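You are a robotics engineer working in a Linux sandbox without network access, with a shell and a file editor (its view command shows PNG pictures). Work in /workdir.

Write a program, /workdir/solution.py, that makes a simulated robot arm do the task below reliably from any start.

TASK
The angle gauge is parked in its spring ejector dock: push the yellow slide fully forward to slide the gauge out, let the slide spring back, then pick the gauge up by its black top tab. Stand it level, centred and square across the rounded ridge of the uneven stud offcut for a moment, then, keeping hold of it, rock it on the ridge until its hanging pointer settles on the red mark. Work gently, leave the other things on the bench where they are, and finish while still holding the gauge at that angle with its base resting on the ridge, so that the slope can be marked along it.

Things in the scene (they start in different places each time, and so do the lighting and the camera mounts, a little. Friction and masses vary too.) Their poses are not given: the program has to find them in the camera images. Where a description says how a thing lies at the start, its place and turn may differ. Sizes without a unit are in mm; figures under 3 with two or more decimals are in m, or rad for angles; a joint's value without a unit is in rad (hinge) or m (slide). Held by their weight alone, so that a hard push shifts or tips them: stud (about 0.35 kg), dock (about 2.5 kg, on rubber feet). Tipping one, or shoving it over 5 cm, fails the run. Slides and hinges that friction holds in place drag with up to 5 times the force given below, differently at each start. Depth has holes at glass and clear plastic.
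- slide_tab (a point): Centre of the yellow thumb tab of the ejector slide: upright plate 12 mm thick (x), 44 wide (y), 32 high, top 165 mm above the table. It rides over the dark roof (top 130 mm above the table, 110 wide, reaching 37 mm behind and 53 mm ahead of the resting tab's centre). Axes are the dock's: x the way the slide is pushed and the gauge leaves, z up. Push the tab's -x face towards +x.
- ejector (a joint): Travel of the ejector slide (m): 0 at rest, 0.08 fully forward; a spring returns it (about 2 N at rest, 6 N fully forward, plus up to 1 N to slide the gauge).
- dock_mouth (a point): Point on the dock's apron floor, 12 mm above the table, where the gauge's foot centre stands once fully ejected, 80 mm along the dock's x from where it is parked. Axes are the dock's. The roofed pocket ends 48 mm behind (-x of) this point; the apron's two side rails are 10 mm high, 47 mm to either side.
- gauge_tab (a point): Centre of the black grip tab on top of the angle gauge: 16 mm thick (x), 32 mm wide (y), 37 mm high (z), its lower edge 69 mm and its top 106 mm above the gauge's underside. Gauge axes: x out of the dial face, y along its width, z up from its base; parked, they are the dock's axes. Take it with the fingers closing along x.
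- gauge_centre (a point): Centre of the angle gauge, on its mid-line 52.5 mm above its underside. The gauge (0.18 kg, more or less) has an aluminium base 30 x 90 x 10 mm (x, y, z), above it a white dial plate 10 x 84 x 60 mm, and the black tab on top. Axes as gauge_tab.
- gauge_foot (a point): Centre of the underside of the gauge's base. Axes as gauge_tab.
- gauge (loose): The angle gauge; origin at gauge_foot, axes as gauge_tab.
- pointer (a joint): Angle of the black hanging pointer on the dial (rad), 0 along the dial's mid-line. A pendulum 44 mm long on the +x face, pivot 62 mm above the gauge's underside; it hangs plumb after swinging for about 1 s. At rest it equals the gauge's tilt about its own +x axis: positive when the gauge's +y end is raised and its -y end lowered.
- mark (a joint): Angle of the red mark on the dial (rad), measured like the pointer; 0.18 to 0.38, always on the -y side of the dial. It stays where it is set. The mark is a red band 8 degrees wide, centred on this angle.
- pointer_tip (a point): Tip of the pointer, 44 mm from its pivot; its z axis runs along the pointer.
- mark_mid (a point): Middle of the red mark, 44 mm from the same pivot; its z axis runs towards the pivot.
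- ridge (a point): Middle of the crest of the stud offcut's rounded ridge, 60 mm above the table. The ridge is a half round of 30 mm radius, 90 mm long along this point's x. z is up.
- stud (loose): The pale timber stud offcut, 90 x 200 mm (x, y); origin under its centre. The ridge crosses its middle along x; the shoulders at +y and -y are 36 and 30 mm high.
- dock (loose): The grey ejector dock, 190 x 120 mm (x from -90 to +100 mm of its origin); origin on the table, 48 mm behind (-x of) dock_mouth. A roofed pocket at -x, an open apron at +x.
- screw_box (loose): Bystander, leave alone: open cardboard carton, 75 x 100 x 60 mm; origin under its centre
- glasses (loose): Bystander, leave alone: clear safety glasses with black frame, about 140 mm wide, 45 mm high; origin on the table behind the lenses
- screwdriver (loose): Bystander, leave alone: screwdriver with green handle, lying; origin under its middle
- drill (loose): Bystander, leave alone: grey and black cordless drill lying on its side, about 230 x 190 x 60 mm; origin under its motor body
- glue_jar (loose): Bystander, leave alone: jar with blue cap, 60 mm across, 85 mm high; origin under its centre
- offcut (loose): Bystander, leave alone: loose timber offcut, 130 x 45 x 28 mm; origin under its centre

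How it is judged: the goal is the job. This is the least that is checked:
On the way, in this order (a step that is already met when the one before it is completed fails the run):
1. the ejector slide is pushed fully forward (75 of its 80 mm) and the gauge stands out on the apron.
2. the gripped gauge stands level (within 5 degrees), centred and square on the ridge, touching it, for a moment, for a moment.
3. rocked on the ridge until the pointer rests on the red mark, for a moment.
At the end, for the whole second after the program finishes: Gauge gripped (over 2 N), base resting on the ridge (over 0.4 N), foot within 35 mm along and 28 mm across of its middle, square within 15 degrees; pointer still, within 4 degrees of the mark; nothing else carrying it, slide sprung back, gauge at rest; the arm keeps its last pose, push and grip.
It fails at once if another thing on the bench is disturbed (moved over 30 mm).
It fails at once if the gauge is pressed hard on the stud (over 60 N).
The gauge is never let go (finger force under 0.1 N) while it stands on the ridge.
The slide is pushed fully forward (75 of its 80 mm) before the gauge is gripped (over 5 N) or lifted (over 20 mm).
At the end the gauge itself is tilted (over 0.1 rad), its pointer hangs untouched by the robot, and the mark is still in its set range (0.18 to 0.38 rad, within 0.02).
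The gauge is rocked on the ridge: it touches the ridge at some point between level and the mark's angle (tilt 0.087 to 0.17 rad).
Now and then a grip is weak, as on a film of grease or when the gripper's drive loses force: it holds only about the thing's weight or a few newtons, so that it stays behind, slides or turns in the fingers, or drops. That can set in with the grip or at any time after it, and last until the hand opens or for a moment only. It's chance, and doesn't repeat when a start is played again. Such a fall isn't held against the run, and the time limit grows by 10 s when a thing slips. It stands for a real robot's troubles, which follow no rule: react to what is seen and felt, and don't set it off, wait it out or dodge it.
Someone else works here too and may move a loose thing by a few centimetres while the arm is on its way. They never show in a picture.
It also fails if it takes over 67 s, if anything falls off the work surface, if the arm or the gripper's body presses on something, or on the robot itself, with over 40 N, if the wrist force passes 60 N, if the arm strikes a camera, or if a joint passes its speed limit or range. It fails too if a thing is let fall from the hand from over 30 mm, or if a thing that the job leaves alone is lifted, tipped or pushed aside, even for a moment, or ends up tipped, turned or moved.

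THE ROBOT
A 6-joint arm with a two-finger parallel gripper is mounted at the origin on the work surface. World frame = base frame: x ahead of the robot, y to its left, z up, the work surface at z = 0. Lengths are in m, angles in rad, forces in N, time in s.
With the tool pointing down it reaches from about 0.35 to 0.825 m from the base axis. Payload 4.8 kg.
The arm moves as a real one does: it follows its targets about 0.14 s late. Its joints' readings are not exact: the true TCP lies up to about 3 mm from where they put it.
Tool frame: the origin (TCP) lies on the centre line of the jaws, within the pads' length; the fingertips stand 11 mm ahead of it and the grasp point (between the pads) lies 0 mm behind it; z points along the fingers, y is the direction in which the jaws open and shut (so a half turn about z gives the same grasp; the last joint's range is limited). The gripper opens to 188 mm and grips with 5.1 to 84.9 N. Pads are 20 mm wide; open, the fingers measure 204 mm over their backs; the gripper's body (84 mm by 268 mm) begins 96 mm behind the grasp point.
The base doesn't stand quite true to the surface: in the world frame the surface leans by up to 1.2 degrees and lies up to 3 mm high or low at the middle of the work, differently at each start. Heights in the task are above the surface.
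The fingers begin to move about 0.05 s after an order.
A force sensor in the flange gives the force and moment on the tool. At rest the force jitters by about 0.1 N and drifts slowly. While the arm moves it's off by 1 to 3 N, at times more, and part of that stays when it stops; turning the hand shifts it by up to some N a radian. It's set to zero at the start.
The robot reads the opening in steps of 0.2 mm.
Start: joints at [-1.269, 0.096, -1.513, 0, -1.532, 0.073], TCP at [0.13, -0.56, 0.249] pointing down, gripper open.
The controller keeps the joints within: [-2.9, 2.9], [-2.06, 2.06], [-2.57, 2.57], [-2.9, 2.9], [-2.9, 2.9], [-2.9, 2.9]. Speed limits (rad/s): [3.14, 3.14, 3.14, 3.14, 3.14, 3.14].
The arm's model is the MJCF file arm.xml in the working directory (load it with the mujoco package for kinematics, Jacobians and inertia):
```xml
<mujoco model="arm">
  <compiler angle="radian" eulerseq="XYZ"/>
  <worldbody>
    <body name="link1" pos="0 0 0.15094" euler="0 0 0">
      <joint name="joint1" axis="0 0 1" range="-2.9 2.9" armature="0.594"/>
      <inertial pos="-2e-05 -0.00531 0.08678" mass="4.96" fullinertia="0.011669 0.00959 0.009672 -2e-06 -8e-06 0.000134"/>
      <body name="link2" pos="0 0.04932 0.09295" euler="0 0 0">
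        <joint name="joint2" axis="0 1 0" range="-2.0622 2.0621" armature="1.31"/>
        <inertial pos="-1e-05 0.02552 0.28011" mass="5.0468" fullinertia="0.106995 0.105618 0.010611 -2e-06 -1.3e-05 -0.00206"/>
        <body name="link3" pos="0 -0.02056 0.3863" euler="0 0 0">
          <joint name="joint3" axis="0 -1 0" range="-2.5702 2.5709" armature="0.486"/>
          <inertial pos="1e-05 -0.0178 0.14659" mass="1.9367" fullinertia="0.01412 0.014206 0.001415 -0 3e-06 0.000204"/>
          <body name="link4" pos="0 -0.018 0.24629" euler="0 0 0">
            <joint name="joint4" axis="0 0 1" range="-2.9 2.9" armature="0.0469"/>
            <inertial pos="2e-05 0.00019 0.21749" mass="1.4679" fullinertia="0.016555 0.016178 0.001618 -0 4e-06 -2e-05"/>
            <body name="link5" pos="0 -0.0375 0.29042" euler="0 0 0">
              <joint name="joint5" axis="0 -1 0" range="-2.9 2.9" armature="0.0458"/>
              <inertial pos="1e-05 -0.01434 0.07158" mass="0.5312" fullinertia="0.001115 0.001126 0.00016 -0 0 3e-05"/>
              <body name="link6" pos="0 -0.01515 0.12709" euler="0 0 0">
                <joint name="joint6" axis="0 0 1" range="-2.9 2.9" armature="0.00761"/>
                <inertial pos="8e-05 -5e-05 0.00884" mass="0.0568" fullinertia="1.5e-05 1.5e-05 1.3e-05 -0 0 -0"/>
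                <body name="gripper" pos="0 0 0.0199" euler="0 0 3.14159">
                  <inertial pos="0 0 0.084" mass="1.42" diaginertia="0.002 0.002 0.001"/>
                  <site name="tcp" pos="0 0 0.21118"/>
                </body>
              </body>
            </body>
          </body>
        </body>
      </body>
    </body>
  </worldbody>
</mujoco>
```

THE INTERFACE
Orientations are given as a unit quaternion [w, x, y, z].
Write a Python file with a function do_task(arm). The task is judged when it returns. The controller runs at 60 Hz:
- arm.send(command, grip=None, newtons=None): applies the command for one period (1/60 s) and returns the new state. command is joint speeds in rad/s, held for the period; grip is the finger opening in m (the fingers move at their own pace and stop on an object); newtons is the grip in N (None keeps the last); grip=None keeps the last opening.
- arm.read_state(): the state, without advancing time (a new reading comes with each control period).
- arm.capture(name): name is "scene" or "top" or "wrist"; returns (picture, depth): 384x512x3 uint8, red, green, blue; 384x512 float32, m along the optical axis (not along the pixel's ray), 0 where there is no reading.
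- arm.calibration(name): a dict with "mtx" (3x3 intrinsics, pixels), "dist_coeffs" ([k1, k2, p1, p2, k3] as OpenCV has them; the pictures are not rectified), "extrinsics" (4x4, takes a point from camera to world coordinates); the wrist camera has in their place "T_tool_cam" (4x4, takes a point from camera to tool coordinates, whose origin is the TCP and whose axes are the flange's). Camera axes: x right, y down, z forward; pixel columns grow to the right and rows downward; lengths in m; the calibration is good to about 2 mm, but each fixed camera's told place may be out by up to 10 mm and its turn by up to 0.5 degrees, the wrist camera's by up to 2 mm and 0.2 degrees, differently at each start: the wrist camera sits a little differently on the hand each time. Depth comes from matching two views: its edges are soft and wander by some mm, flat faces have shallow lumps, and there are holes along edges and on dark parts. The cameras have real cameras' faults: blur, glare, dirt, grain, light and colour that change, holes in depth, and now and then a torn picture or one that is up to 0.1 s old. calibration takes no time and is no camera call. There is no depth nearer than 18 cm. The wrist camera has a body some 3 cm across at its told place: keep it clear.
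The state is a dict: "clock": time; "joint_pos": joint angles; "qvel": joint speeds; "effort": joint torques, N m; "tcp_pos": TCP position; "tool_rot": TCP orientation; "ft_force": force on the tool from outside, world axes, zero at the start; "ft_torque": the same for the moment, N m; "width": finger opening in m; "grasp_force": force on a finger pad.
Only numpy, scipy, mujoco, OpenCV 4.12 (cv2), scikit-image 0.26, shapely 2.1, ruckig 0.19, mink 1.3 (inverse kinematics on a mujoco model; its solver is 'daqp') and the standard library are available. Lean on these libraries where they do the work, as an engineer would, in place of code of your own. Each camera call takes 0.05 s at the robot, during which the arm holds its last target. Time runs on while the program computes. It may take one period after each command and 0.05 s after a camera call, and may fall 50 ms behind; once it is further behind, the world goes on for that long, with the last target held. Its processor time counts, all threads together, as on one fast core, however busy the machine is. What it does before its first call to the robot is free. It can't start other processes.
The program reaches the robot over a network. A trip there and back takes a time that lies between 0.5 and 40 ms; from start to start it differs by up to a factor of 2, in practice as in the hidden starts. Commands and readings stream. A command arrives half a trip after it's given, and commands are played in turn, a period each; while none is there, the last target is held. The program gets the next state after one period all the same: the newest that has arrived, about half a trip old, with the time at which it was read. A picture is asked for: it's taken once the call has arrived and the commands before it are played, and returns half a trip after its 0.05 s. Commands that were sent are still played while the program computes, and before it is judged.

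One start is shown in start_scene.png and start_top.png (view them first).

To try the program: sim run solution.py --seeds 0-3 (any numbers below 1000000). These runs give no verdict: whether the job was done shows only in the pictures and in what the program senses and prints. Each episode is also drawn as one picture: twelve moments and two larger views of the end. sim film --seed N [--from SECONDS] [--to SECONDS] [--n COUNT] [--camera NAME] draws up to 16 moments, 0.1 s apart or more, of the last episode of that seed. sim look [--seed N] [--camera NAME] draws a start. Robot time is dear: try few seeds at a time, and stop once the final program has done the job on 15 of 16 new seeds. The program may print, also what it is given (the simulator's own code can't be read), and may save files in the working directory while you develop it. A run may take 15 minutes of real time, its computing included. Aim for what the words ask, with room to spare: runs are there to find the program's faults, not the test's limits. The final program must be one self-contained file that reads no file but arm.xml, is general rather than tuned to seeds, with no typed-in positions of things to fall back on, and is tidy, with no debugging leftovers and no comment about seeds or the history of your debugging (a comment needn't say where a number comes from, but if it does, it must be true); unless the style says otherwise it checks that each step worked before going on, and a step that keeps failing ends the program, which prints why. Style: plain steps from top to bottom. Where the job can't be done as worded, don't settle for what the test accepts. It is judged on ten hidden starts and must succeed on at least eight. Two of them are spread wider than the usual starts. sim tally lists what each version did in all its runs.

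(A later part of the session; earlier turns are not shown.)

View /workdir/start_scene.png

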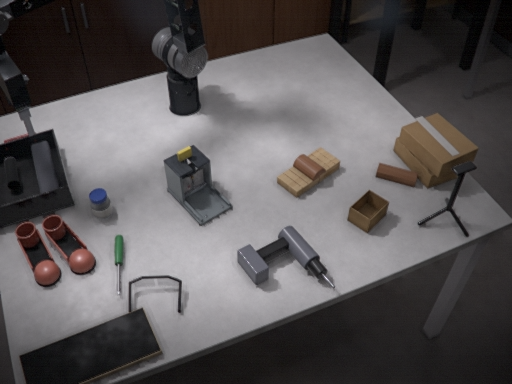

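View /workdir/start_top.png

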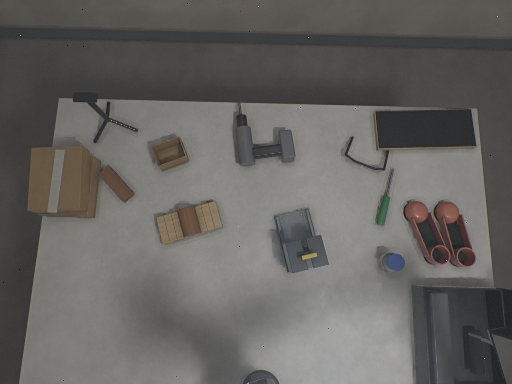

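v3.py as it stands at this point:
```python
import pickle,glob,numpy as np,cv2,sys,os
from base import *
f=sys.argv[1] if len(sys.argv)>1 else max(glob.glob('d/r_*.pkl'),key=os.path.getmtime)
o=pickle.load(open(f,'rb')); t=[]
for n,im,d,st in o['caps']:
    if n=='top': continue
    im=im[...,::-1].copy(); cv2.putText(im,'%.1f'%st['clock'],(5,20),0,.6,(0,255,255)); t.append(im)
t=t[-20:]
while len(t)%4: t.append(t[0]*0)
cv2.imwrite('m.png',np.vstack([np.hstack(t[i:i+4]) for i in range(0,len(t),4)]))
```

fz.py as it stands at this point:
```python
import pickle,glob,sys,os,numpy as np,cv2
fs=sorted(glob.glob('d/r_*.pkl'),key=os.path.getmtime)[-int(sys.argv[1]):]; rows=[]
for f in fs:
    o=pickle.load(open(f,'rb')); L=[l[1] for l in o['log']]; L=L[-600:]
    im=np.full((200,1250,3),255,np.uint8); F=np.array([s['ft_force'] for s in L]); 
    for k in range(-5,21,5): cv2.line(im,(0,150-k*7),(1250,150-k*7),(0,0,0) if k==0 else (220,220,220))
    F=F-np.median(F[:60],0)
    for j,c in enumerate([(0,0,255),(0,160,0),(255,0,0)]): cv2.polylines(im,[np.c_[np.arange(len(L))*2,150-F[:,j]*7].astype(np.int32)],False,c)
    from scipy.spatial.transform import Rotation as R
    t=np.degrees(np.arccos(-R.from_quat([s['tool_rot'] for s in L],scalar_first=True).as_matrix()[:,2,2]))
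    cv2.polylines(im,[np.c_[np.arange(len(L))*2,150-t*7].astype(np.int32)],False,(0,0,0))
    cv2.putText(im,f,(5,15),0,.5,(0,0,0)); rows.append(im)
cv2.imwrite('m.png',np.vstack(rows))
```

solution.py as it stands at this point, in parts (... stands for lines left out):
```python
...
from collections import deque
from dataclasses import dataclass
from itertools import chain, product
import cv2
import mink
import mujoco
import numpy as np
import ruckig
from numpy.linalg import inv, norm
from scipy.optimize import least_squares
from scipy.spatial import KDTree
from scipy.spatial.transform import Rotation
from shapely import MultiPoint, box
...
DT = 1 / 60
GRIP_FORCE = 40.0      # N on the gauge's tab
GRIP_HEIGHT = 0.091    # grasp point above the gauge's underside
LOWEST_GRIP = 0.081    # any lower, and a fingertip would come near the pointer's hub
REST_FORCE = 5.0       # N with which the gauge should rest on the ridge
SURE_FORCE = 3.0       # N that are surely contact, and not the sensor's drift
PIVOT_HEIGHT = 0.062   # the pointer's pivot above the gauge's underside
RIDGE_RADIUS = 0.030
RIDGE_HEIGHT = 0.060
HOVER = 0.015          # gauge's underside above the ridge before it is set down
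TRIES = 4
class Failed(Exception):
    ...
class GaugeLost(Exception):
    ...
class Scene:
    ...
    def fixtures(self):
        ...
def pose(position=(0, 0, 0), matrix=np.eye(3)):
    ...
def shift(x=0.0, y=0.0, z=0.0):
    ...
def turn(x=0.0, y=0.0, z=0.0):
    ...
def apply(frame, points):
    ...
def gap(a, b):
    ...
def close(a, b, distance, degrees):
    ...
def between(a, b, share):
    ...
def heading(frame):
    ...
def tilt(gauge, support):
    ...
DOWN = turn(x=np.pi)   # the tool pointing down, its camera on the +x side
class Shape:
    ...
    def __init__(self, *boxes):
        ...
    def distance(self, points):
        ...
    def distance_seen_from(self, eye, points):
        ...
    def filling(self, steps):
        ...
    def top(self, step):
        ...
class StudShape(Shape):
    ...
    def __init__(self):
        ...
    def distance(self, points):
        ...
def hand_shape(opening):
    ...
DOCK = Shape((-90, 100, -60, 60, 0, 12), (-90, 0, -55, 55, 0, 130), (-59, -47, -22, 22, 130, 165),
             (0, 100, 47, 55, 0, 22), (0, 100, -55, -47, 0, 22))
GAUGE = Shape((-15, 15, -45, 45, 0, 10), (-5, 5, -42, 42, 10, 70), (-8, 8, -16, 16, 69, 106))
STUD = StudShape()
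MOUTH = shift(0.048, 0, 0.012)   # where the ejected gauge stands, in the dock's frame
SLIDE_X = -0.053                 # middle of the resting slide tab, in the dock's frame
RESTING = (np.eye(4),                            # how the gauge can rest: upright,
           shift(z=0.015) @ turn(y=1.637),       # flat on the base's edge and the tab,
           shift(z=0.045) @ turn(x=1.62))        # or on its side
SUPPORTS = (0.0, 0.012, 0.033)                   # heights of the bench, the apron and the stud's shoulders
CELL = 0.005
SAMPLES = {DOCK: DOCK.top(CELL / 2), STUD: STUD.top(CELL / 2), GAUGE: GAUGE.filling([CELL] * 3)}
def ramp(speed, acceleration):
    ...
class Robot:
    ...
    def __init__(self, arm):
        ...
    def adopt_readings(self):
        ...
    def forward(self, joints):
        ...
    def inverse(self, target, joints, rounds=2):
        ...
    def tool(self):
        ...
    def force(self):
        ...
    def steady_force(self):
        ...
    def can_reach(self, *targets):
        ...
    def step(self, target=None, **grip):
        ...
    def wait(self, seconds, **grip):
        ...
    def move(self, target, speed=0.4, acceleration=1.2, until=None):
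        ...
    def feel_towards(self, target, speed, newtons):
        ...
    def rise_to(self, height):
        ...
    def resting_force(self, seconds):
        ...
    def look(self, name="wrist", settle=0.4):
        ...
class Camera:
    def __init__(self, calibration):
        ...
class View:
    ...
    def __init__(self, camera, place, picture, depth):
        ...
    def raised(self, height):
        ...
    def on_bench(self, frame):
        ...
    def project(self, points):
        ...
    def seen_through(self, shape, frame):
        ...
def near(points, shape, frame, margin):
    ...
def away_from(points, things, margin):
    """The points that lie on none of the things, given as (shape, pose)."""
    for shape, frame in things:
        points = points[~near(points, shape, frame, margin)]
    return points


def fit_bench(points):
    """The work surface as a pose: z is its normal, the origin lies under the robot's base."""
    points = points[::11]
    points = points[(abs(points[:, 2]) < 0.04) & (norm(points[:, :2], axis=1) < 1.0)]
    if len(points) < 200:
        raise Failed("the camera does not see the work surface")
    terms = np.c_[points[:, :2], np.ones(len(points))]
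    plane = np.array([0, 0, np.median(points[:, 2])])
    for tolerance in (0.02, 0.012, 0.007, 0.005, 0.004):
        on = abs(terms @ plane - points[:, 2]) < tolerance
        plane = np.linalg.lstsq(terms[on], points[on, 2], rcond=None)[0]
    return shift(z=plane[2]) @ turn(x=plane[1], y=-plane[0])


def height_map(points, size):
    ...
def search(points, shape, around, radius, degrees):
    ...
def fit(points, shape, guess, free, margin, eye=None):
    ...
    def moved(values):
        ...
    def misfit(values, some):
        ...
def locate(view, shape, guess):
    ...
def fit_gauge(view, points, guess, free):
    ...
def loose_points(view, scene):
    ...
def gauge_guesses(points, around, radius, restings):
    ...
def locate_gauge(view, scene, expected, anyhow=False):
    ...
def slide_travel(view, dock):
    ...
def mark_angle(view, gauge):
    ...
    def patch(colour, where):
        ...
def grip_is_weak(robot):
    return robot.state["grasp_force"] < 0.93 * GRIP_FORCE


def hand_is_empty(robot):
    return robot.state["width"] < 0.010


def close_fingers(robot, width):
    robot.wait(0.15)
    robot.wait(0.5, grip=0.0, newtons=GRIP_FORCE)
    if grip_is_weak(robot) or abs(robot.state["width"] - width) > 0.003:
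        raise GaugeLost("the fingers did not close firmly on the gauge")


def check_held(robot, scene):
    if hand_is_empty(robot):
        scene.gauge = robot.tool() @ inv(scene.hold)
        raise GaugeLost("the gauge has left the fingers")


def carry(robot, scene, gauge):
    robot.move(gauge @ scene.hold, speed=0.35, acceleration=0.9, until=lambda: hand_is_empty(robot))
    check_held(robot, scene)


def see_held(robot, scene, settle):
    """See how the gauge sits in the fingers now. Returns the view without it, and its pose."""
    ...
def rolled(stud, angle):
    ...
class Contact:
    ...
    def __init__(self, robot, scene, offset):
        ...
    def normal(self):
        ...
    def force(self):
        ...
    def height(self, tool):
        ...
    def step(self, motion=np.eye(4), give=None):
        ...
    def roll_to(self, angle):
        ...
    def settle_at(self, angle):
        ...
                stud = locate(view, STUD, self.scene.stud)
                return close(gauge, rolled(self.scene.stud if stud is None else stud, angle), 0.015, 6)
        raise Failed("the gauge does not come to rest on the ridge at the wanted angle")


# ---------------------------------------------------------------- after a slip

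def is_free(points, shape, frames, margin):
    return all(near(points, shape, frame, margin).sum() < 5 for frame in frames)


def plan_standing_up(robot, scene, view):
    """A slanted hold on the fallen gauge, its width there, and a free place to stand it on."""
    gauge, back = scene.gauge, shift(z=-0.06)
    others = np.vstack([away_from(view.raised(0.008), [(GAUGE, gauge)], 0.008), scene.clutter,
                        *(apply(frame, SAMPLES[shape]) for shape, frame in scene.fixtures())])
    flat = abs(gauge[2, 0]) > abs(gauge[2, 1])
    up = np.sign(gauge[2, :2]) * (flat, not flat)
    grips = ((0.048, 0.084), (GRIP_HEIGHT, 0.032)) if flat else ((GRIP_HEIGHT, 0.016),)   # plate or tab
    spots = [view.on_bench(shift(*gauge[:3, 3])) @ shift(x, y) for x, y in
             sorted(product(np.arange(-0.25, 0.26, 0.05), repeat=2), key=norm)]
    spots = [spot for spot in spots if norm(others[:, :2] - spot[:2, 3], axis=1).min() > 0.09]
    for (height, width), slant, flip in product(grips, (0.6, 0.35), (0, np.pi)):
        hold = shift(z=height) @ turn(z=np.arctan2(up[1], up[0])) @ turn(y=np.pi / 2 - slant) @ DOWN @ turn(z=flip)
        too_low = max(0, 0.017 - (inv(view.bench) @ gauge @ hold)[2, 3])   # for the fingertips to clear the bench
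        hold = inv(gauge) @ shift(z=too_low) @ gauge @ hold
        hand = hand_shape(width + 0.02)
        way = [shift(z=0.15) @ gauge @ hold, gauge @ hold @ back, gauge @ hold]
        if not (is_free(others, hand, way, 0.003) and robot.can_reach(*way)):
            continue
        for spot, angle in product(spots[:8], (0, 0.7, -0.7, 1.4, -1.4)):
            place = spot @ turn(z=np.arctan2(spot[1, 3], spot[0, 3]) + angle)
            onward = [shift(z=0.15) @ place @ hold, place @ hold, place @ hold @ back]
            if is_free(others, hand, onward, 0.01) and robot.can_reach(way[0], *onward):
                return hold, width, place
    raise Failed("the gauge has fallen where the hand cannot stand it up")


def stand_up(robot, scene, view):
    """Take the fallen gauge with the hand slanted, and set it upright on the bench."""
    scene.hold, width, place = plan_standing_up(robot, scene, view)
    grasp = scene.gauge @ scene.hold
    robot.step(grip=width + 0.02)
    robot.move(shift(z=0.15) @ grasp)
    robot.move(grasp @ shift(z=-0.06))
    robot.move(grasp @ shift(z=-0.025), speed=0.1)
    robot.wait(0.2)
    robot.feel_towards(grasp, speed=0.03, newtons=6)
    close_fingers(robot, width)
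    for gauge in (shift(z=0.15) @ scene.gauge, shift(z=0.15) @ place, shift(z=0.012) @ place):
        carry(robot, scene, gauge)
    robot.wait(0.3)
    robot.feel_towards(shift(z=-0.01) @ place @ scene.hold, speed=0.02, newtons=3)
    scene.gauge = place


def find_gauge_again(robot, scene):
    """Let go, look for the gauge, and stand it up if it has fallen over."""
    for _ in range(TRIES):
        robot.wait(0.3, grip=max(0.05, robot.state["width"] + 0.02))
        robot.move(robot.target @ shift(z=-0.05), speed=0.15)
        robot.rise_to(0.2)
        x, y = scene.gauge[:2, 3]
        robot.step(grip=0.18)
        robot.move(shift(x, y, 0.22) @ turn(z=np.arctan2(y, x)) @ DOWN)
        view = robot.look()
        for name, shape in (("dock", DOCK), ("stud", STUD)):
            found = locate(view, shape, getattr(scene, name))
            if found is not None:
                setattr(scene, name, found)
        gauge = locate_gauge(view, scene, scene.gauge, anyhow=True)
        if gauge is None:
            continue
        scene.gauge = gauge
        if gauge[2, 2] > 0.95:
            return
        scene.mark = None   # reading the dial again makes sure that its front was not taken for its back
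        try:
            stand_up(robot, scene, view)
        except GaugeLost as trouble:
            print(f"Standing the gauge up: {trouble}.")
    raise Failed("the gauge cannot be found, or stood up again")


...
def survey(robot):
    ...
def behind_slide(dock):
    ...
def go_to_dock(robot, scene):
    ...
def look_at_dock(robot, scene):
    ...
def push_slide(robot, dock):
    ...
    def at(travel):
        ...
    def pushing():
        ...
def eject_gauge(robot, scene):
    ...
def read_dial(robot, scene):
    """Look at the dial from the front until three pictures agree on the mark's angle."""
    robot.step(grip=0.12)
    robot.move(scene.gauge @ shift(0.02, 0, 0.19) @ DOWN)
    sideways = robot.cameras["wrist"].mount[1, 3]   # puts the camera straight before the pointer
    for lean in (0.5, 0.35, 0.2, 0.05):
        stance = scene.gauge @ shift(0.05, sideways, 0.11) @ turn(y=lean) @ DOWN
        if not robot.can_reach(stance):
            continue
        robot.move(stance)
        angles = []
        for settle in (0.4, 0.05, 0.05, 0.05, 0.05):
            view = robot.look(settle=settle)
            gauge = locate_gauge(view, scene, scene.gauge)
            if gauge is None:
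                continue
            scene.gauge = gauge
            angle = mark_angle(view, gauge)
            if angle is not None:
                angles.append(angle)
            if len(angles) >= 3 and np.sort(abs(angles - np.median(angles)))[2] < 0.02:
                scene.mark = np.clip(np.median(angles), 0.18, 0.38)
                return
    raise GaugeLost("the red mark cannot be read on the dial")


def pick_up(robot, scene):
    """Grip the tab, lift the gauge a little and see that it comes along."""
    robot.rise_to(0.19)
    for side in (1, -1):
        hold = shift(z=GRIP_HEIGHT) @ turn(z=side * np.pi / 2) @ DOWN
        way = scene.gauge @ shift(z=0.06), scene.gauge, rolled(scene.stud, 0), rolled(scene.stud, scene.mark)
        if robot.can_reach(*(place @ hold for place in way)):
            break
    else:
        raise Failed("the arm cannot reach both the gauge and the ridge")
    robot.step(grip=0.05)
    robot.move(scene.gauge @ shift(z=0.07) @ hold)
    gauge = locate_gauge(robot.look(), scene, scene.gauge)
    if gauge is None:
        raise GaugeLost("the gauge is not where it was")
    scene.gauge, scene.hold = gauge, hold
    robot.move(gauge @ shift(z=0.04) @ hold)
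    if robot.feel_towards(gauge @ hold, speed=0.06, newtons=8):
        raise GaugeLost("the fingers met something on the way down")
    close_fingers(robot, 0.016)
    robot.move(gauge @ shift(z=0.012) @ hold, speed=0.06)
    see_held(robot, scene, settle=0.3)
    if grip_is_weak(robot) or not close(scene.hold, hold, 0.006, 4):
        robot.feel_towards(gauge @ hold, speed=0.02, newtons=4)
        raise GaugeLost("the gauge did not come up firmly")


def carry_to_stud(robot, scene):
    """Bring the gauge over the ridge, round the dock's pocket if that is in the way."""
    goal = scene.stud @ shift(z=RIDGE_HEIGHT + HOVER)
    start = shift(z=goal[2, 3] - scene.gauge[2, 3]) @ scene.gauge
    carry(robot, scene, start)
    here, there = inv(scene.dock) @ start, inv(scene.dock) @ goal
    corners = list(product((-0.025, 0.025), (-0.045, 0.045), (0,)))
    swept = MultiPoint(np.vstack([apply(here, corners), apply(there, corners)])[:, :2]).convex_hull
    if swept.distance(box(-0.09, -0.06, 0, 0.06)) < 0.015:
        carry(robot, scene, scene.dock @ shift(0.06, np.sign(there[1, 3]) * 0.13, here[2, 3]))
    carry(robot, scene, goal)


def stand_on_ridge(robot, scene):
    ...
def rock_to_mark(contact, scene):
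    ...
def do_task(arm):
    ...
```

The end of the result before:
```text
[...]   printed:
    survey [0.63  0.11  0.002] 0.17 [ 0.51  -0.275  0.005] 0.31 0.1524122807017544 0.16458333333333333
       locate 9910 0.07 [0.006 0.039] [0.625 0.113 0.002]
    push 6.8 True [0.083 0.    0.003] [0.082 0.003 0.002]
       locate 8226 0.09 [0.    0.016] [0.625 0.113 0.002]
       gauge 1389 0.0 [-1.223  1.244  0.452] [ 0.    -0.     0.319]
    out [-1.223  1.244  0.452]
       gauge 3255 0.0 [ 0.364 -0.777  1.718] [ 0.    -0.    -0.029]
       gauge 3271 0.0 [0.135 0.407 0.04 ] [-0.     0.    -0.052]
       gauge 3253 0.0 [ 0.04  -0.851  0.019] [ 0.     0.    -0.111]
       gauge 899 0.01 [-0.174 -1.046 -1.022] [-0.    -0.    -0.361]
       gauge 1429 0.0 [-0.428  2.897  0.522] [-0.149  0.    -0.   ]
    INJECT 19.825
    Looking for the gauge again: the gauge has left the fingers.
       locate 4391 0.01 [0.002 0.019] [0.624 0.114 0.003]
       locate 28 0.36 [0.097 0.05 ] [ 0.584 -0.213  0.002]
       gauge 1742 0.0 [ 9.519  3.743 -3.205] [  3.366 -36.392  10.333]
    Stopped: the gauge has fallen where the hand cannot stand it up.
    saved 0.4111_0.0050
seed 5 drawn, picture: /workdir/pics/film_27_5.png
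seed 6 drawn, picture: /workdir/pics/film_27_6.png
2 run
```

```bash
cd /workdir; sim film --seed 5 --from 23 --to 38 --n 16; python v3.py d/r_0.3684_0.0131.pkl; python -c "
import pickle,numpy as np
from scipy.spatial.transform import Rotation as R
np.set_printoptions(suppress=True,linewidth=200)
o=pickle.load(open('d/r_0.3684_0.0131.pkl','rb'))
for c,s in o['log'][::12]:
  if 24<s['clock']<34 or s['clock']>48: print('%.2f'%s['clock'],(s['tcp_pos']*1000).round(1),s['joint_pos'].round(2),s['ft_force'].round(1),s['width'],round(s['grasp_force'],1))
"; ls -t pics | head -1
```

View /workdir/pics/film_27_5.png

View /workdir/pics/film_27_6.png

```text
picture: /workdir/pics/part_0_5.png
24.50 [546.7 -42.7 219.7] [-0.    0.04 -1.63  0.   -1.48  0.08] [-2.5 -3.4 -1.5] 0.153842 0.0
24.70 [552.7 -37.1 214.3] [-0.    0.13 -1.55  0.02 -1.55  0.1 ] [-3.2 -2.8 -0.8] 0.109028 0.0
24.90 [572.8 -22.9 196.5] [-0.01  0.37 -1.32  0.08 -1.73  0.17] [-0.6 -3.8  1.1] 0.103984 0.0
25.10 [591.5  -7.7 173. ] [-0.03  0.64 -1.04  0.16 -1.96  0.27] [ 3.1 -4.1 -0.7] 0.103984 0.0
25.30 [600.3  -0.3 160.7] [-0.05  0.79 -0.89  0.22 -2.08  0.33] [ 3.2 -3.9 -1.6] 0.103984 0.0
25.50 [601.    0.5 161.9] [-0.05  0.82 -0.86  0.23 -2.11  0.35] [ 2.2 -3.9 -0. ] 0.103984 0.0
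25.70 [607.8  -2.4 140.7] [-0.05  0.85 -0.84  0.23 -2.09  0.34] [ 2.7 -2.9  0.9] 0.103984 0.0
25.90 [623.9  -9.1  89.9] [-0.06  0.94 -0.8   0.22 -2.05  0.32] [ 2.1 -4.  -2.1] 0.103984 0.0
26.10 [632.5 -13.2  62.2] [-0.06  1.   -0.77  0.22 -2.03  0.31] [ 2.7 -4.1 -1.6] 0.103984 0.0
26.30 [634.2 -13.7  57.9] [-0.06  1.   -0.77  0.21 -2.02  0.31] [ 3.9 -3.9  1.2] 0.103984 0.0
26.50 [622.9 -12.   41.7] [-0.06  0.98 -0.84  0.21 -1.98  0.3 ] [ 3.2 -3.9 -0.6] 0.103984 0.0
26.70 [614.8  -8.5  32.2] [-0.06  0.96 -0.88  0.21 -1.95  0.3 ] [ 2.5 -3.6 -1.1] 0.103984 0.0
26.90 [614.2  -7.1  32.8] [-0.06  0.96 -0.89  0.21 -1.95  0.3 ] [ 2.8 -3.7 -0.8] 0.103984 0.0
27.10 [612.4  -5.8  31. ] [-0.06  0.95 -0.9   0.21 -1.94  0.3 ] [ 3.1 -4.3 -0.5] 0.103984 0.0
27.30 [608.9  -4.3  26.5] [-0.06  0.94 -0.92  0.21 -1.93  0.3 ] [ 2.4 -3.7 -0.7] 0.103984 0.0
27.50 [605.3  -2.9  21.9] [-0.05  0.94 -0.94  0.21 -1.92  0.3 ] [ 3.  -4.  -0.5] 0.103984 0.0
27.70 [601.8  -1.6  17.2] [-0.05  0.93 -0.96  0.21 -1.9   0.29] [ 2.7 -4.2 -0.4] 0.103984 0.0
27.90 [599.4  -0.8  14. ] [-0.05  0.93 -0.97  0.21 -1.89  0.29] [ 3.5 -4.1 -0.2] 0.103984 0.5
28.10 [599.2  -0.8  14. ] [-0.05  0.93 -0.97  0.21 -1.89  0.29] [ 3.2 -3.1  0.1] 0.08536 2.7
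28.30 [599.2  -0.9  14. ] [-0.05  0.93 -0.97  0.21 -1.89  0.29] [ 2.8 -4.5  0.3] 0.083614 40.2
28.50 [599.2  -0.8  14. ] [-0.05  0.93 -0.97  0.21 -1.89  0.29] [ 2.8 -3.8  0.5] 0.084972 0.6
28.70 [599.3  -0.7  14. ] [-0.05  0.93 -0.97  0.21 -1.89  0.29] [ 2.7 -3.1  1.3] 0.103402 0.9
28.90 [599.3  -0.7  14. ] [-0.05  0.93 -0.97  0.21 -1.89  0.29] [ 2.6 -3.6  1. ] 0.103984 0.9
29.10 [610.6  -2.3  29.5] [-0.05  0.94 -0.92  0.21 -1.93  0.3 ] [ 2.4 -3.2 -2. ] 0.103984 0.0
29.30 [626.   -8.1  49.6] [-0.06  0.97 -0.83  0.21 -1.99  0.3 ] [ 2.8 -4.1 -0.2] 0.103984 0.0
29.50 [628.5 -10.4  54. ] [-0.06  0.98 -0.8   0.21 -2.    0.31] [ 2.4 -3.7 -2.1] 0.103984 0.0
29.70 [626.8 -11.4  73.3] [-0.06  0.97 -0.79  0.22 -2.04  0.31] [ 2.1 -3.6 -4.1] 0.103984 0.0
29.90 [628.5 -11.8 136.2] [-0.06  0.94 -0.72  0.23 -2.14  0.34] [ 2.1 -4.2 -0.1] 0.103984 0.0
30.10 [629.  -12.  185.7] [-0.06  0.92 -0.65  0.24 -2.22  0.36] [ 2.7 -3.3  1. ] 0.103984 0.0
30.30 [628.6 -12.  196.8] [-0.06  0.92 -0.63  0.24 -2.24  0.37] [ 2.5 -3.8 -1.3] 0.11543 0.0
30.50 [624.8 -13.6 200.5] [-0.06  0.86 -0.7   0.23 -2.19  0.34] [ 3.5 -4.  -1.6] 0.16199 0.0
30.70 [608.2 -10.2 206.4] [-0.03  0.65 -0.97  0.15 -1.99  0.24] [ 3.2 -3.6 -0.9] 0.179644 0.0
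30.90 [581.    6.4 217.3] [ 0.04  0.33 -1.31  0.07 -1.72  0.14] [-0.8 -0.5 -0.2] 0.180032 0.0
31.10 [560.3  13.1 223.1] [ 0.08  0.11 -1.54  0.02 -1.54  0.08] [-2.7 -3.4 -1.3] 0.180032 0.0
31.30 [552.9  14.4 223.1] [ 0.1   0.05 -1.61  0.01 -1.49  0.07] [-1.9 -3.8 -0.9] 0.180032 0.0
31.50 [553.7  15.  220.4] [ 0.1   0.05 -1.62  0.   -1.48  0.07] [-1.9 -3.5 -1.6] 0.180032 0.0
32.26 [554.4  15.8 219.5] [ 0.1   0.05 -1.62  0.   -1.47  0.08] [-2.  -3.8 -1.3] 0.174794 0.0
32.46 [554.9  16.  218.4] [ 0.1   0.07 -1.6   0.   -1.5   0.08] [-2.8 -2.7 -0.4] 0.12998 0.0
32.66 [565.4  13.7 207.9] [ 0.07  0.22 -1.45  0.05 -1.62  0.12] [-3.7 -3.   0.4] 0.104566 0.0
32.86 [583.7   8.1 186.4] [ 0.01  0.49 -1.19  0.12 -1.83  0.21] [ 1.7 -3.7 -1.3] 0.103984 0.0
33.06 [596.2   1.6 167. ] [-0.04  0.72 -0.97  0.2  -2.02  0.31] [ 2.8 -3.9 -1.7] 0.103984 0.0
33.26 [599.9  -5.3 161. ] [-0.06  0.8  -0.88  0.23 -2.09  0.35] [ 2.9 -4.6 -1.2] 0.103984 0.0
33.46 [601.1   0.7 160. ] [-0.05  0.82 -0.86  0.24 -2.1   0.36] [ 1.9 -4.8  0.6] 0.103984 0.0
33.66 [612.3  -2.9 124.7] [-0.06  0.88 -0.84  0.23 -2.08  0.34] [ 2.8 -4.6 -0.4] 0.103984 0.0
33.86 [627.2  -9.5  76.1] [-0.06  0.97 -0.79  0.22 -2.04  0.32] [ 2.4 -4.4 -1.9] 0.103984 0.0
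48.12 [304.   10.1  88.5] [-0.75 -0.05 -2.25  0.74 -1.65 -2.42] [  0.3 -10.2 -11.1] 0.083614 40.0
48.33 [303.5  10.2  61.8] [-0.75  0.01 -2.26  0.74 -1.6  -2.47] [  0.6 -10.3  -9.8] 0.083614 40.0
48.52 [303.6   9.8  58.4] [-0.75  0.02 -2.26  0.74 -1.59 -2.47] [  0.4 -10.4  -9. ] 0.083614 40.0
48.73 [303.5   9.6  58.1] [-0.75  0.02 -2.26  0.74 -1.59 -2.48] [  0.3 -10.2  -8.7] 0.083614 40.0
48.92 [303.3   9.3  55.2] [-0.75  0.02 -2.26  0.74 -1.58 -2.48] [  0.2 -10.6  -9.3] 0.083614 40.0
49.12 [303.2   9.   51.1] [-0.75  0.03 -2.26  0.74 -1.58 -2.49] [  0.7 -10.1  -9.1] 0.083614 40.0
49.33 [303.2   8.9  47.1] [-0.75  0.04 -2.26  0.74 -1.57 -2.49] [  0.5 -10.1  -9. ] 0.083614 40.0
49.52 [303.3   9.5  46.6] [-0.75  0.05 -2.26  0.74 -1.57 -2.5 ] [ -0.4 -11.1   3.1] 0.083614 40.0
49.73 [302.    8.9  44.8] [-0.75  0.05 -2.26  0.74 -1.57 -2.49] [ -2.3 -12.5  -8.9] 0.09506 0.0
49.92 [302.3   9.7  45. ] [-0.75  0.05 -2.26  0.74 -1.57 -2.5 ] [ 0.1 -9.6 -6.7] 0.103402 0.0
50.12 [302.1   8.5  47.3] [-0.76  0.05 -2.26  0.74 -1.57 -2.5 ] [ 0.4 -8.2 -8. ] 0.103596 0.0
50.33 [300.8 -12.8  61.4] [-0.79  0.05 -2.22  0.71 -1.62 -2.5 ] [ 0.8 -9.4 -7.6] 0.103596 0.0
50.52 [299.4 -31.6  73.3] [-0.83  0.05 -2.19  0.69 -1.65 -2.5 ] [  0.3 -10.4  -6.9] 0.103596 0.0
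50.73 [297.7 -33.   76.9] [-0.83  0.05 -2.19  0.69 -1.66 -2.49] [ 0.5 -9.9 -9.4] 0.103596 0.0
50.92 [296.6 -33.5 111.4] [-0.83 -0.02 -2.18  0.7  -1.73 -2.44] [  0.5 -10.   -8.4] 0.103596 0.0
51.12 [297.6 -33.3 168.8] [-0.83 -0.13 -2.14  0.71 -1.83 -2.35] [  0.1 -10.7  -5.2] 0.103596 0.0
51.33 [297.9 -31.3 196.4] [-0.83 -0.17 -2.12  0.73 -1.88 -2.31] [ 0.2 -9.8 -6.5] 0.103596 0.0
51.52 [298.2 -31.6 200.2] [-0.83 -0.18 -2.12  0.73 -1.88 -2.29] [  0.6 -10.1  -8.4] 0.13774 0.0
51.73 [299.5 -30.2 203.7] [-0.83 -0.26 -2.15  0.73 -1.85 -2.18] [ -0.1 -10.5  -7.4] 0.17751 0.0
51.92 [300.1 -24.6 207.4] [-0.79 -0.46 -2.22  0.7  -1.78 -1.88] [-1.7 -9.7 -6.1] 0.180032 0.0
52.12 [300.4 -15.  211. ] [-0.65 -0.68 -2.27  0.6  -1.68 -1.44] [-3.3 -8.3 -4.7] 0.180032 0.0
part_0_5.png
```

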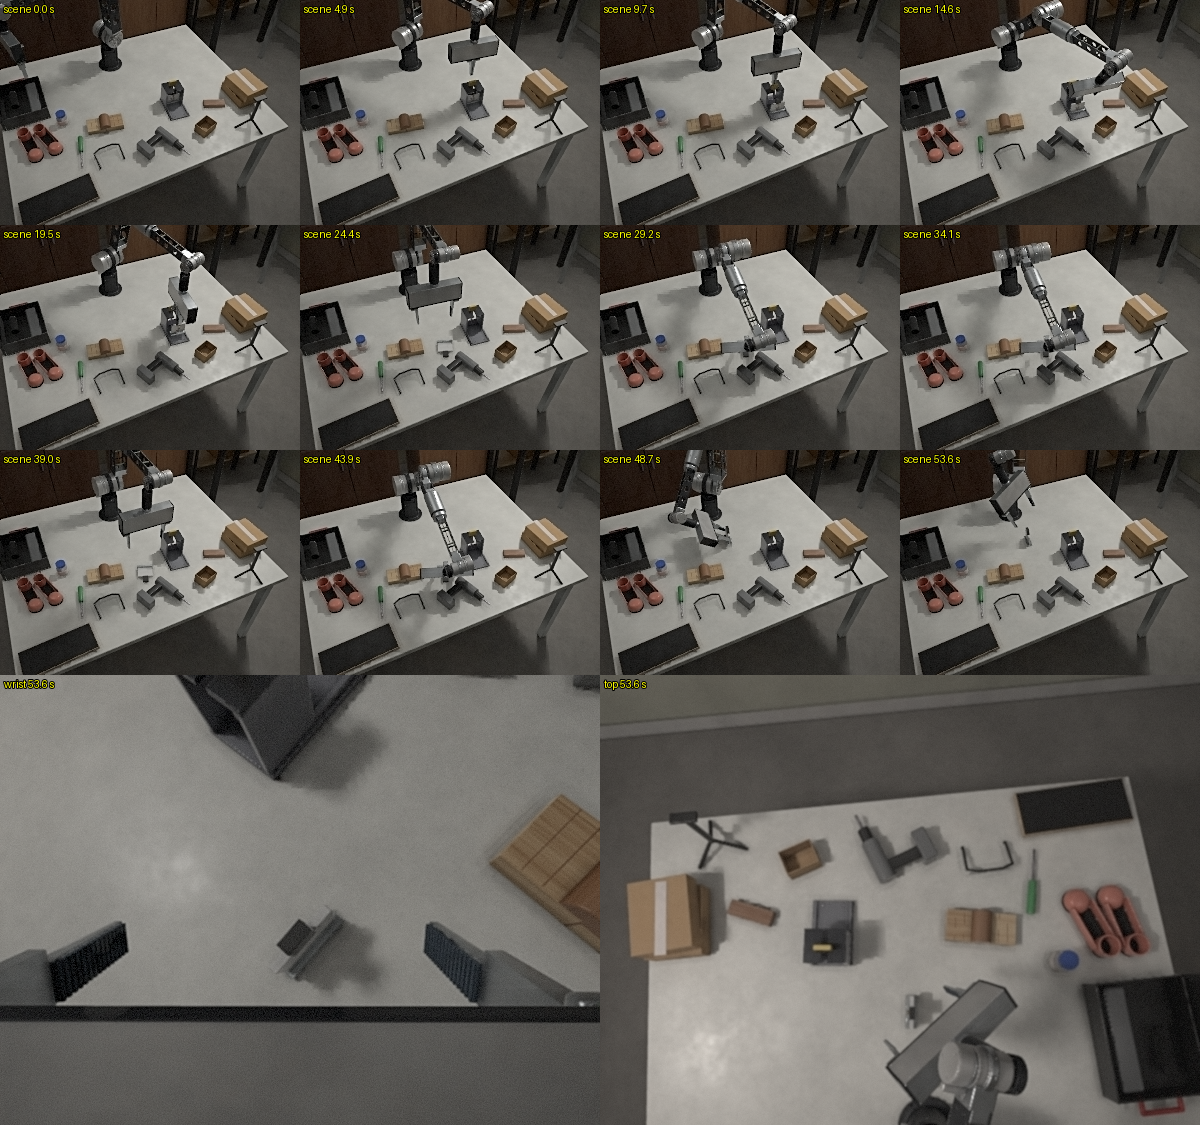

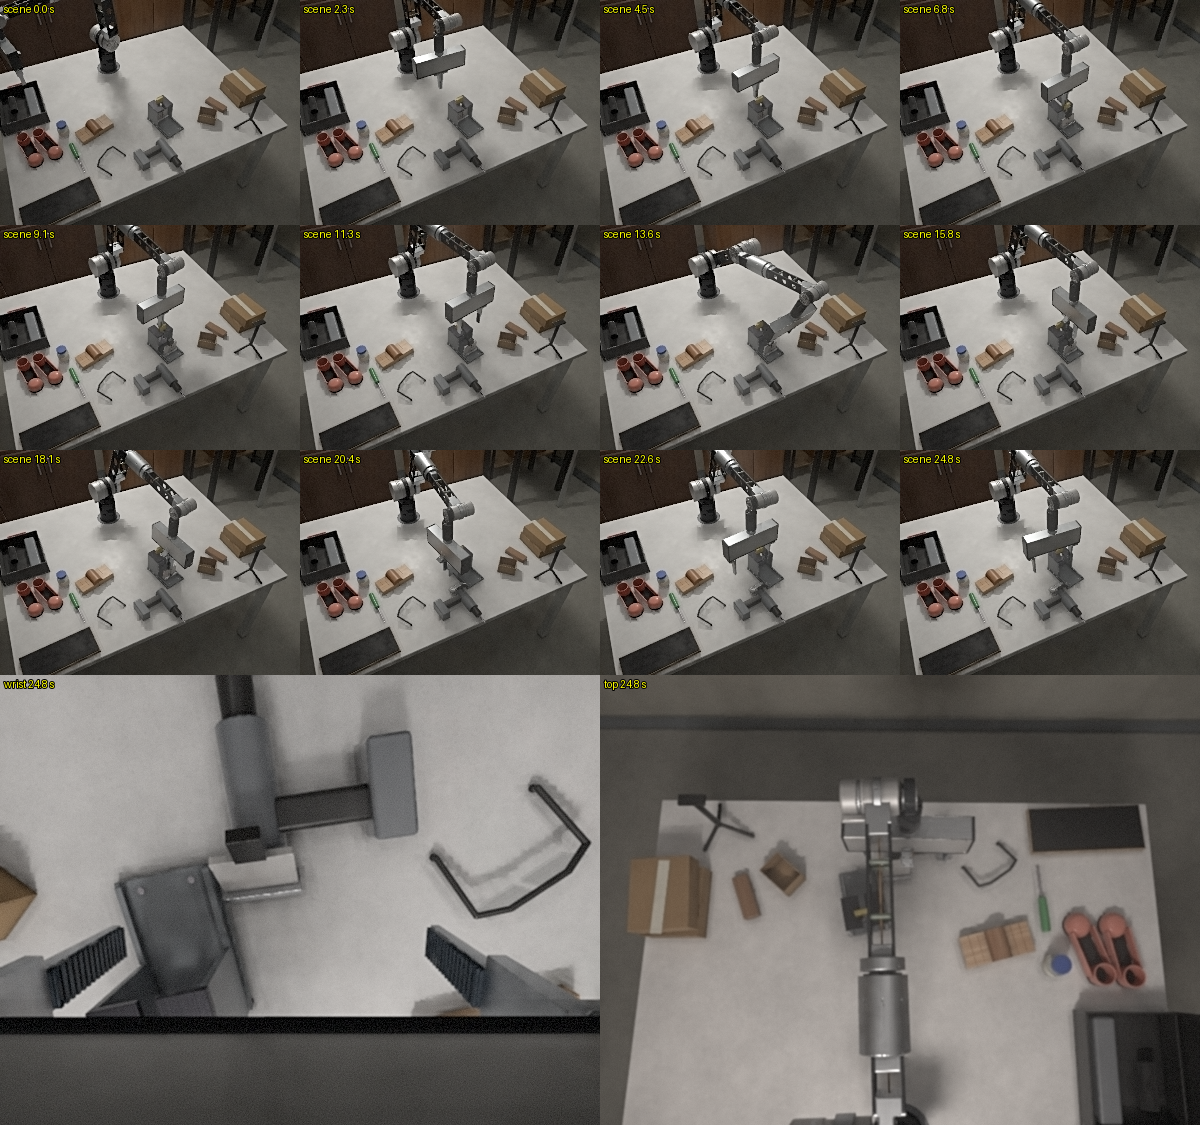

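```bash
cd /workdir; python -c "
import pickle,numpy as np
o=pickle.load(open('d/r_0.3684_0.0131.pkl','rb'))
print([(round(s['clock'],2),round(s['width']*1000,1),round(s['grasp_force'],1)) for c,s in o['log'] if .082<s['width']<.09 and s['clock']>24 and s['grasp_force']>0][:110])
"
```

```text
[(28.08, 89.0, 0.5), (28.1, 85.4, 2.7), (28.12, 83.6, 40.1), (28.13, 83.6, 40.2), (28.15, 83.6, 40.2), (28.17, 83.6, 40.2), (28.18, 83.6, 40.2), (28.2, 83.6, 40.2), (28.22, 83.6, 40.2), (28.23, 83.6, 40.2), (28.25, 83.6, 40.2), (28.27, 83.6, 40.2), (28.28, 83.6, 40.2), (28.3, 83.6, 40.2), (28.32, 83.8, 30.5), (28.33, 83.8, 17.4), (28.35, 84.0, 10.1), (28.37, 84.0, 7.0), (28.38, 84.0, 5.8), (28.4, 84.0, 5.3), (28.42, 84.0, 5.1), (28.43, 84.0, 4.9), (28.45, 84.0, 4.9), (28.47, 84.0, 4.8), (28.48, 84.0, 4.8), (28.5, 85.0, 0.6), (28.52, 86.7, 0.7), (28.53, 89.2, 0.7), (35.98, 89.0, 0.3), (35.99, 85.4, 0.3), (36.01, 83.6, 40.1), (36.02, 83.6, 40.1), (36.04, 83.6, 40.1), (36.06, 83.6, 40.1), (36.08, 83.6, 40.1), (36.09, 83.6, 40.1), (36.11, 83.6, 40.1), (36.12, 83.6, 40.1), (36.14, 83.6, 40.1), (36.16, 83.6, 40.4), (36.17, 83.8, 22.9), (36.19, 83.8, 13.2), (36.21, 84.0, 9.0), (36.23, 84.0, 7.5), (36.24, 84.0, 6.8), (36.26, 84.0, 6.5), (36.27, 84.0, 6.3), (36.29, 84.0, 6.2), (36.31, 84.0, 6.2), (36.33, 84.0, 6.1), (36.34, 84.0, 6.1), (36.36, 84.0, 6.1), (36.38, 84.0, 6.1), (36.39, 84.8, 0.4), (36.41, 86.7, 0.5), (36.42, 89.2, 0.5), (43.99, 89.0, 0.3), (44.01, 85.4, 0.3), (44.02, 83.6, 40.1), (44.04, 83.6, 40.2), (44.06, 83.6, 40.2), (44.08, 83.6, 40.2), (44.09, 83.6, 40.2), (44.11, 83.6, 40.2), (44.12, 83.6, 40.2), (44.14, 83.6, 40.2), (44.16, 83.6, 40.2), (44.17, 83.6, 40.2), (44.19, 83.6, 40.2), (44.21, 83.6, 40.2), (44.23, 83.6, 40.2), (44.24, 83.6, 40.2), (44.26, 83.6, 40.2), (44.27, 83.6, 40.2), (44.29, 83.6, 40.2), (44.31, 83.6, 40.2), (44.33, 83.6, 40.2), (44.34, 83.6, 40.2), (44.36, 83.6, 40.2), (44.38, 83.6, 40.2), (44.39, 83.6, 40.2), (44.41, 83.6, 40.2), (44.42, 83.6, 40.2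), (44.44, 83.6, 40.2), (44.46, 83.6, 40.2), (44.48, 83.6, 40.2), (44.49, 83.6, 40.2), (44.51, 83.6, 40.1), (44.52, 83.6, 40.0), (44.54, 83.6, 40.0), (44.56, 83.6, 40.0), (44.58, 83.6, 40.0), (44.59, 83.6, 40.0), (44.61, 83.6, 40.0), (44.62, 83.6, 40.0), (44.64, 83.6, 40.0), (44.66, 83.6, 40.0), (44.67, 83.6, 40.0), (44.69, 83.6, 40.0), (44.71, 83.6, 40.0), (44.73, 83.6, 40.0), (44.74, 83.6, 40.0), (44.76, 83.6, 40.0), (44.77, 83.6, 40.0), (44.79, 83.6, 40.0), (44.81, 83.6, 40.0), (44.83, 83.6, 40.0), (44.84, 83.6, 40.0), (44.86, 83.6, 40.0), (44.88, 83.6, 40.0)]
```

```bash
cd /workdir; python - <<'E'
s=open('solution.py').read()
def rep(a,b):
    global s
    assert a in s,a
    s=s.replace(a,b)
def block(a,b,new):
    global s
    i=s.index(a); j=s.index(b,i) if b else len(s); s=s[:i]+new+s[j:]
block("def close_fingers","def check_held",'''def close_fingers(robot, width):
    """Grip the gauge where it is as wide as given; open and grip again if the grip feels weak."""
    robot.wait(0.15)
    for _ in range(TRIES - 1):
        robot.wait(0.55, grip=0.0, newtons=GRIP_FORCE)
        if abs(robot.state["width"] - width) > 0.003:
            break
        if not grip_is_weak(robot):
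            return
        print("The grip feels weak: gripping again.")
        robot.wait(0.4, grip=width + 0.02)
    raise GaugeLost("the fingers did not close firmly on the gauge")


''')
rep("    spots = [spot for spot in spots if norm(others[:, :2] - spot[:2, 3], axis=1).min() > 0.09]",
    "    spots = [spot for spot in spots\n             if norm(spot[:2, 3]) > 0.37 and norm(others[:, :2] - spot[:2, 3], axis=1).min() > 0.065]")
rep("product(grips, (0.6, 0.35), (0, np.pi))","product(grips, (0.6, 0.35, 1.0), (0, np.pi))")
rep("shift(z=0.012) @ place):","shift(z=0.045) @ place):")
rep("@ place @ scene.hold, speed=0.02, newtons=3)","@ place @ scene.hold, speed=0.03, newtons=3)")
rep('''        x, y = scene.gauge[:2, 3]
        robot.step(grip=0.18)
        robot.move(shift(x, y, 0.22) @ turn(z=np.arctan2(y, x)) @ DOWN)
''','''        x, y = scene.gauge[:2, 3]
        robot.step(grip=0.18)
        robot.move(turn(z=np.arctan2(y, x)) @ shift(np.clip(np.hypot(x, y), 0.4, 0.75), 0, 0.22) @ DOWN)
''')
rep("        if not robot.can_reach(stance):","        if not (robot.can_reach(stance) and is_free(scene.clutter, hand_shape(0.12), [stance], 0.01)):")
rep('''    if grip_is_weak(robot) or not close(scene.hold, hold, 0.006, 4):
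        robot.feel_towards(gauge @ hold, speed=0.02, newtons=4)
        raise GaugeLost("the gauge did not come up firmly")
''','''    sits_well = close(scene.hold, hold, 0.008, 4) and scene.hold[2, 3] < GRIP_HEIGHT + 0.004
    if sits_well and not grip_is_weak(robot):
        carry(robot, scene, shift(z=scene.stud[2, 3] + RIDGE_HEIGHT + HOVER - gauge[2, 3]) @ gauge)
        if not grip_is_weak(robot):
            return
    robot.feel_towards(gauge @ hold, speed=0.03, newtons=4)
    raise GaugeLost("the gauge did not come up firmly")
''')
rep('"""Grip the tab, lift the gauge a little and see that it comes along."""','"""Grip the tab, see that the gauge comes along, and lift it to the height it is carried at."""')
rep('''    start = shift(z=goal[2, 3] - scene.gauge[2, 3]) @ scene.gauge
    carry(robot, scene, start)
    here, there = inv(scene.dock) @ start, inv(scene.dock) @ goal
''','''    here, there = inv(scene.dock) @ robot.target @ inv(scene.hold), inv(scene.dock) @ goal
''')
block("def is_free","def plan_standing_up","")
rep("def fit_bench(points):",'''def is_free(points, shape, frames, margin):
    """Whether a shape keeps a margin from all but a few stray points, in each of the poses."""
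    return all(near(points, shape, frame, margin).sum() < 5 for frame in frames)


def fit_bench(points):''')
open('dev.py','w').write(s)
E
cat > go.sh <<'E'
cd /workdir; grep -v '#DEV' dev.py > solution.py; cat dev.py $2 rec.py > run.py; sim run run.py --seeds $1
E
sh go.sh 5 drop.py | grep -v '^       \(share\|slide\|mark\)'; cat > flip.py <<'E'

_cr=Robot.can_reach
def _can(self,*t): return _cr(self,*t) and not (len(t)==4 and t[0][1,0]>.5)
Robot.can_reach=_can
E
sh go.sh 9 flip.py | grep -v '^       \(share\|slide\|mark\)'; python fz.py 2
```

View /workdir/m.png

```text
seed 5: ran (61.45 s, 1.14 s of it while the program computed)
  peaks (forces smoothed over 0.04 s; joint_speed as a share of its limit): {'wrist_N': 13.06, 'joint_speed': 0.84}
  printed:
    survey [ 0.545  0.21  -0.003] -0.17 [ 0.515 -0.215 -0.01 ] -0.21 0.19078947368421054 0.134375
       locate 9711 0.08 [0.006 0.069] [0.542 0.213 0.001]
       locate 9209 0.09 [0.001 0.012] [0.542 0.214 0.001]
    push 7.4 True [0.081 0.    0.002] [ 0.08  -0.001  0.002]
       locate 7602 0.1 [0.001 0.006] [0.543 0.214 0.001]
       gauge 1407 0.0 [-1.678  0.419 -0.021] [-0.    -0.     0.526]
    out [-1.678  0.419 -0.021]
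       gauge 3283 0.0 [0.46  0.352 0.694] [ 0.     0.    -0.523]
       gauge 3285 0.0 [-0.313  0.153 -0.124] [-0.     0.     0.395]
       gauge 3284 0.0 [-0.321  1.583  0.224] [-0.    -0.    -0.234]
       gauge 843 0.02 [-1.177 -1.045 -0.515] [-0.    -0.    -0.773]
       gauge 1319 0.0 [ 0.123 -0.188  0.563] [-0.09 -0.   -0.  ]
    INJECT 20.4917
    Looking for the gauge again: the gauge has left the fingers.
       locate 5859 0.02 [0.002 0.011] [0.542 0.215 0.001]
       locate 1337 0.56 [0.051 0.003] [ 0.565 -0.222 -0.006]
       gauge 876 0.67 [-13.975 -12.443  -4.636] [  1.219  -2.278 -29.992]
       gauge 876 0.67 [13.975 12.443 -4.636] [ -1.219   2.278 -29.992]
       gauge 897 0.67 [ -5.829 -18.065  -4.658] [  1.641  -1.317 -23.751]
       gauge 2046 0.0 [-0.621  0.312  1.479] [-3.829  0.594 -0.534]
       locate 7827 0.42 [0.001 0.004] [0.542 0.215 0.   ]
       locate 6332 0.1 [0.005 0.027] [ 0.517 -0.213 -0.006]
       gauge 582 0.02 [-0.51   9.843 -0.394] [ 0.082 -0.695 -0.424]
       gauge 3314 0.0 [-0.226 -0.627 -0.054] [-0.    0.   -0.37]
       gauge 3236 0.0 [0.027 1.089 0.02 ] [ 0.     0.    -0.081]
       gauge 3158 0.0 [-0.036 -0.144 -0.038] [-0.     0.    -0.129]
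       gauge 883 0.02 [ 0.818 -0.481 -0.216] [-0.    -0.    -0.523]
       gauge 1365 0.01 [-0.433 -0.41   0.3  ] [-0.143  0.     0.   ]
       gauge 1242 0.0 [-0.058  0.243  0.018] [0.17 0.   0.  ]
       locate 4775 0.05 [0.002 0.002] [ 0.516 -0.211 -0.006]
    touch [-0.246 -0.032 -0.391] 51.1667
       gauge 1331 0.01 [-0.089 -0.451  0.028] [-0.266 -0.     0.   ]
    rock 0.000 -0.005 F 7.0 h 0.0902 floor 0.0888 [-0.354 -0.289 -0.458] 39.9 53.0333
       locate 4891 0.04 [0.001 0.005] [ 0.516 -0.212 -0.006]
       gauge 1361 0.0 [0.195 0.295 0.015] [0.252 0.    0.   ]
    rock 0.245 0.248 F 13.4 h 0.0902 floor 0.0888 [-0.066  0.3   -0.383] 39.9 58.9417
       locate 5401 0.03 [0.    0.001] [ 0.516 -0.212 -0.006]
    end 13.678074228673223
    Done: the gauge rests on the ridge at the mark, 14.0 degrees.
    saved 0.3684_0.0131
seed 5 drawn, picture: /workdir/pics/film_28_5.png
1 run
seed 9: ran (36.63 s, 0.78 s of it while the program computed)
  peaks (forces smoothed over 0.04 s; joint_speed as a share of its limit): {'wrist_N': 13.94, 'joint_speed': 0.51}; upsets: ['stud was moved 22 mm at 21.4 s']
  printed:
    survey [ 0.67  -0.08  -0.002] 0.17 [ 0.5    0.195 -0.002] 0.31 0.2050438596491228 0.10625
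       locate 9896 0.07 [0.016 0.013] [ 0.655 -0.085  0.   ]
       locate 9976 0.09 [0.001 0.007] [ 0.656 -0.085  0.   ]
    push 6.9 True [0.083 0.    0.003] [0.081 0.002 0.002]
       locate 8158 0.08 [0.001 0.012] [ 0.656 -0.084  0.   ]
       gauge 1404 0.01 [-1.671  0.166 -0.015] [-0.     0.     0.079]
    out [-1.671  0.166 -0.015]
       gauge 2887 0.0 [ 0.73  -0.248  0.292] [-0.    -0.     0.662]
       gauge 2911 0.0 [ 0.032 -0.372  0.071] [-0.     0.    -0.217]
       gauge 2921 0.0 [-0.011 -0.131  0.043] [ 0.    -0.     0.203]
       gauge 924 0.04 [-2.218  0.786 -0.241] [0.    0.    1.592]
       gauge 1384 0.0 [-0.458  2.26   0.2  ] [ 0.084  0.    -0.   ]
       gauge 1367 0.0 [-0.125  0.222  0.171] [ 0.204 -0.    -0.   ]
       locate 6076 0.08 [0.039 0.026] [0.464 0.18  0.001]
       gauge 1390 0.0 [0.341 0.206 0.018] [ 0.116 -0.    -0.   ]
       locate 4493 0.03 [0.001 0.006] [0.465 0.18  0.001]
    touch [ 0.387 -1.154 -0.473] 25.35
       gauge 1412 0.0 [-0.391 -0.382 -0.068] [-0.303 -0.    -0.   ]
    rock 0.000 -0.005 F 7.1 h 0.0900 floor 0.0887 [ 0.184 -1.593 -0.638] 39.7 27.2167
       locate 4743 0.02 [0.001 0.001] [0.466 0.181 0.   ]
       gauge 1403 0.0 [0.237 0.18  0.007] [0.171 0.    0.   ]
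    rock 0.341 0.338 F 8.2 h 0.0900 floor 0.0887 [ 0.124 -6.637 -0.697] 39.7 34.2417
       locate 5177 0.03 [0.    0.002] [0.465 0.181 0.001]
    end 7.94197833882482
    Done: the gauge rests on the ridge at the mark, 19.5 degrees.
    saved 0.3878_0.0330
seed 9 drawn, picture: /workdir/pics/film_29_9.png
1 run
```

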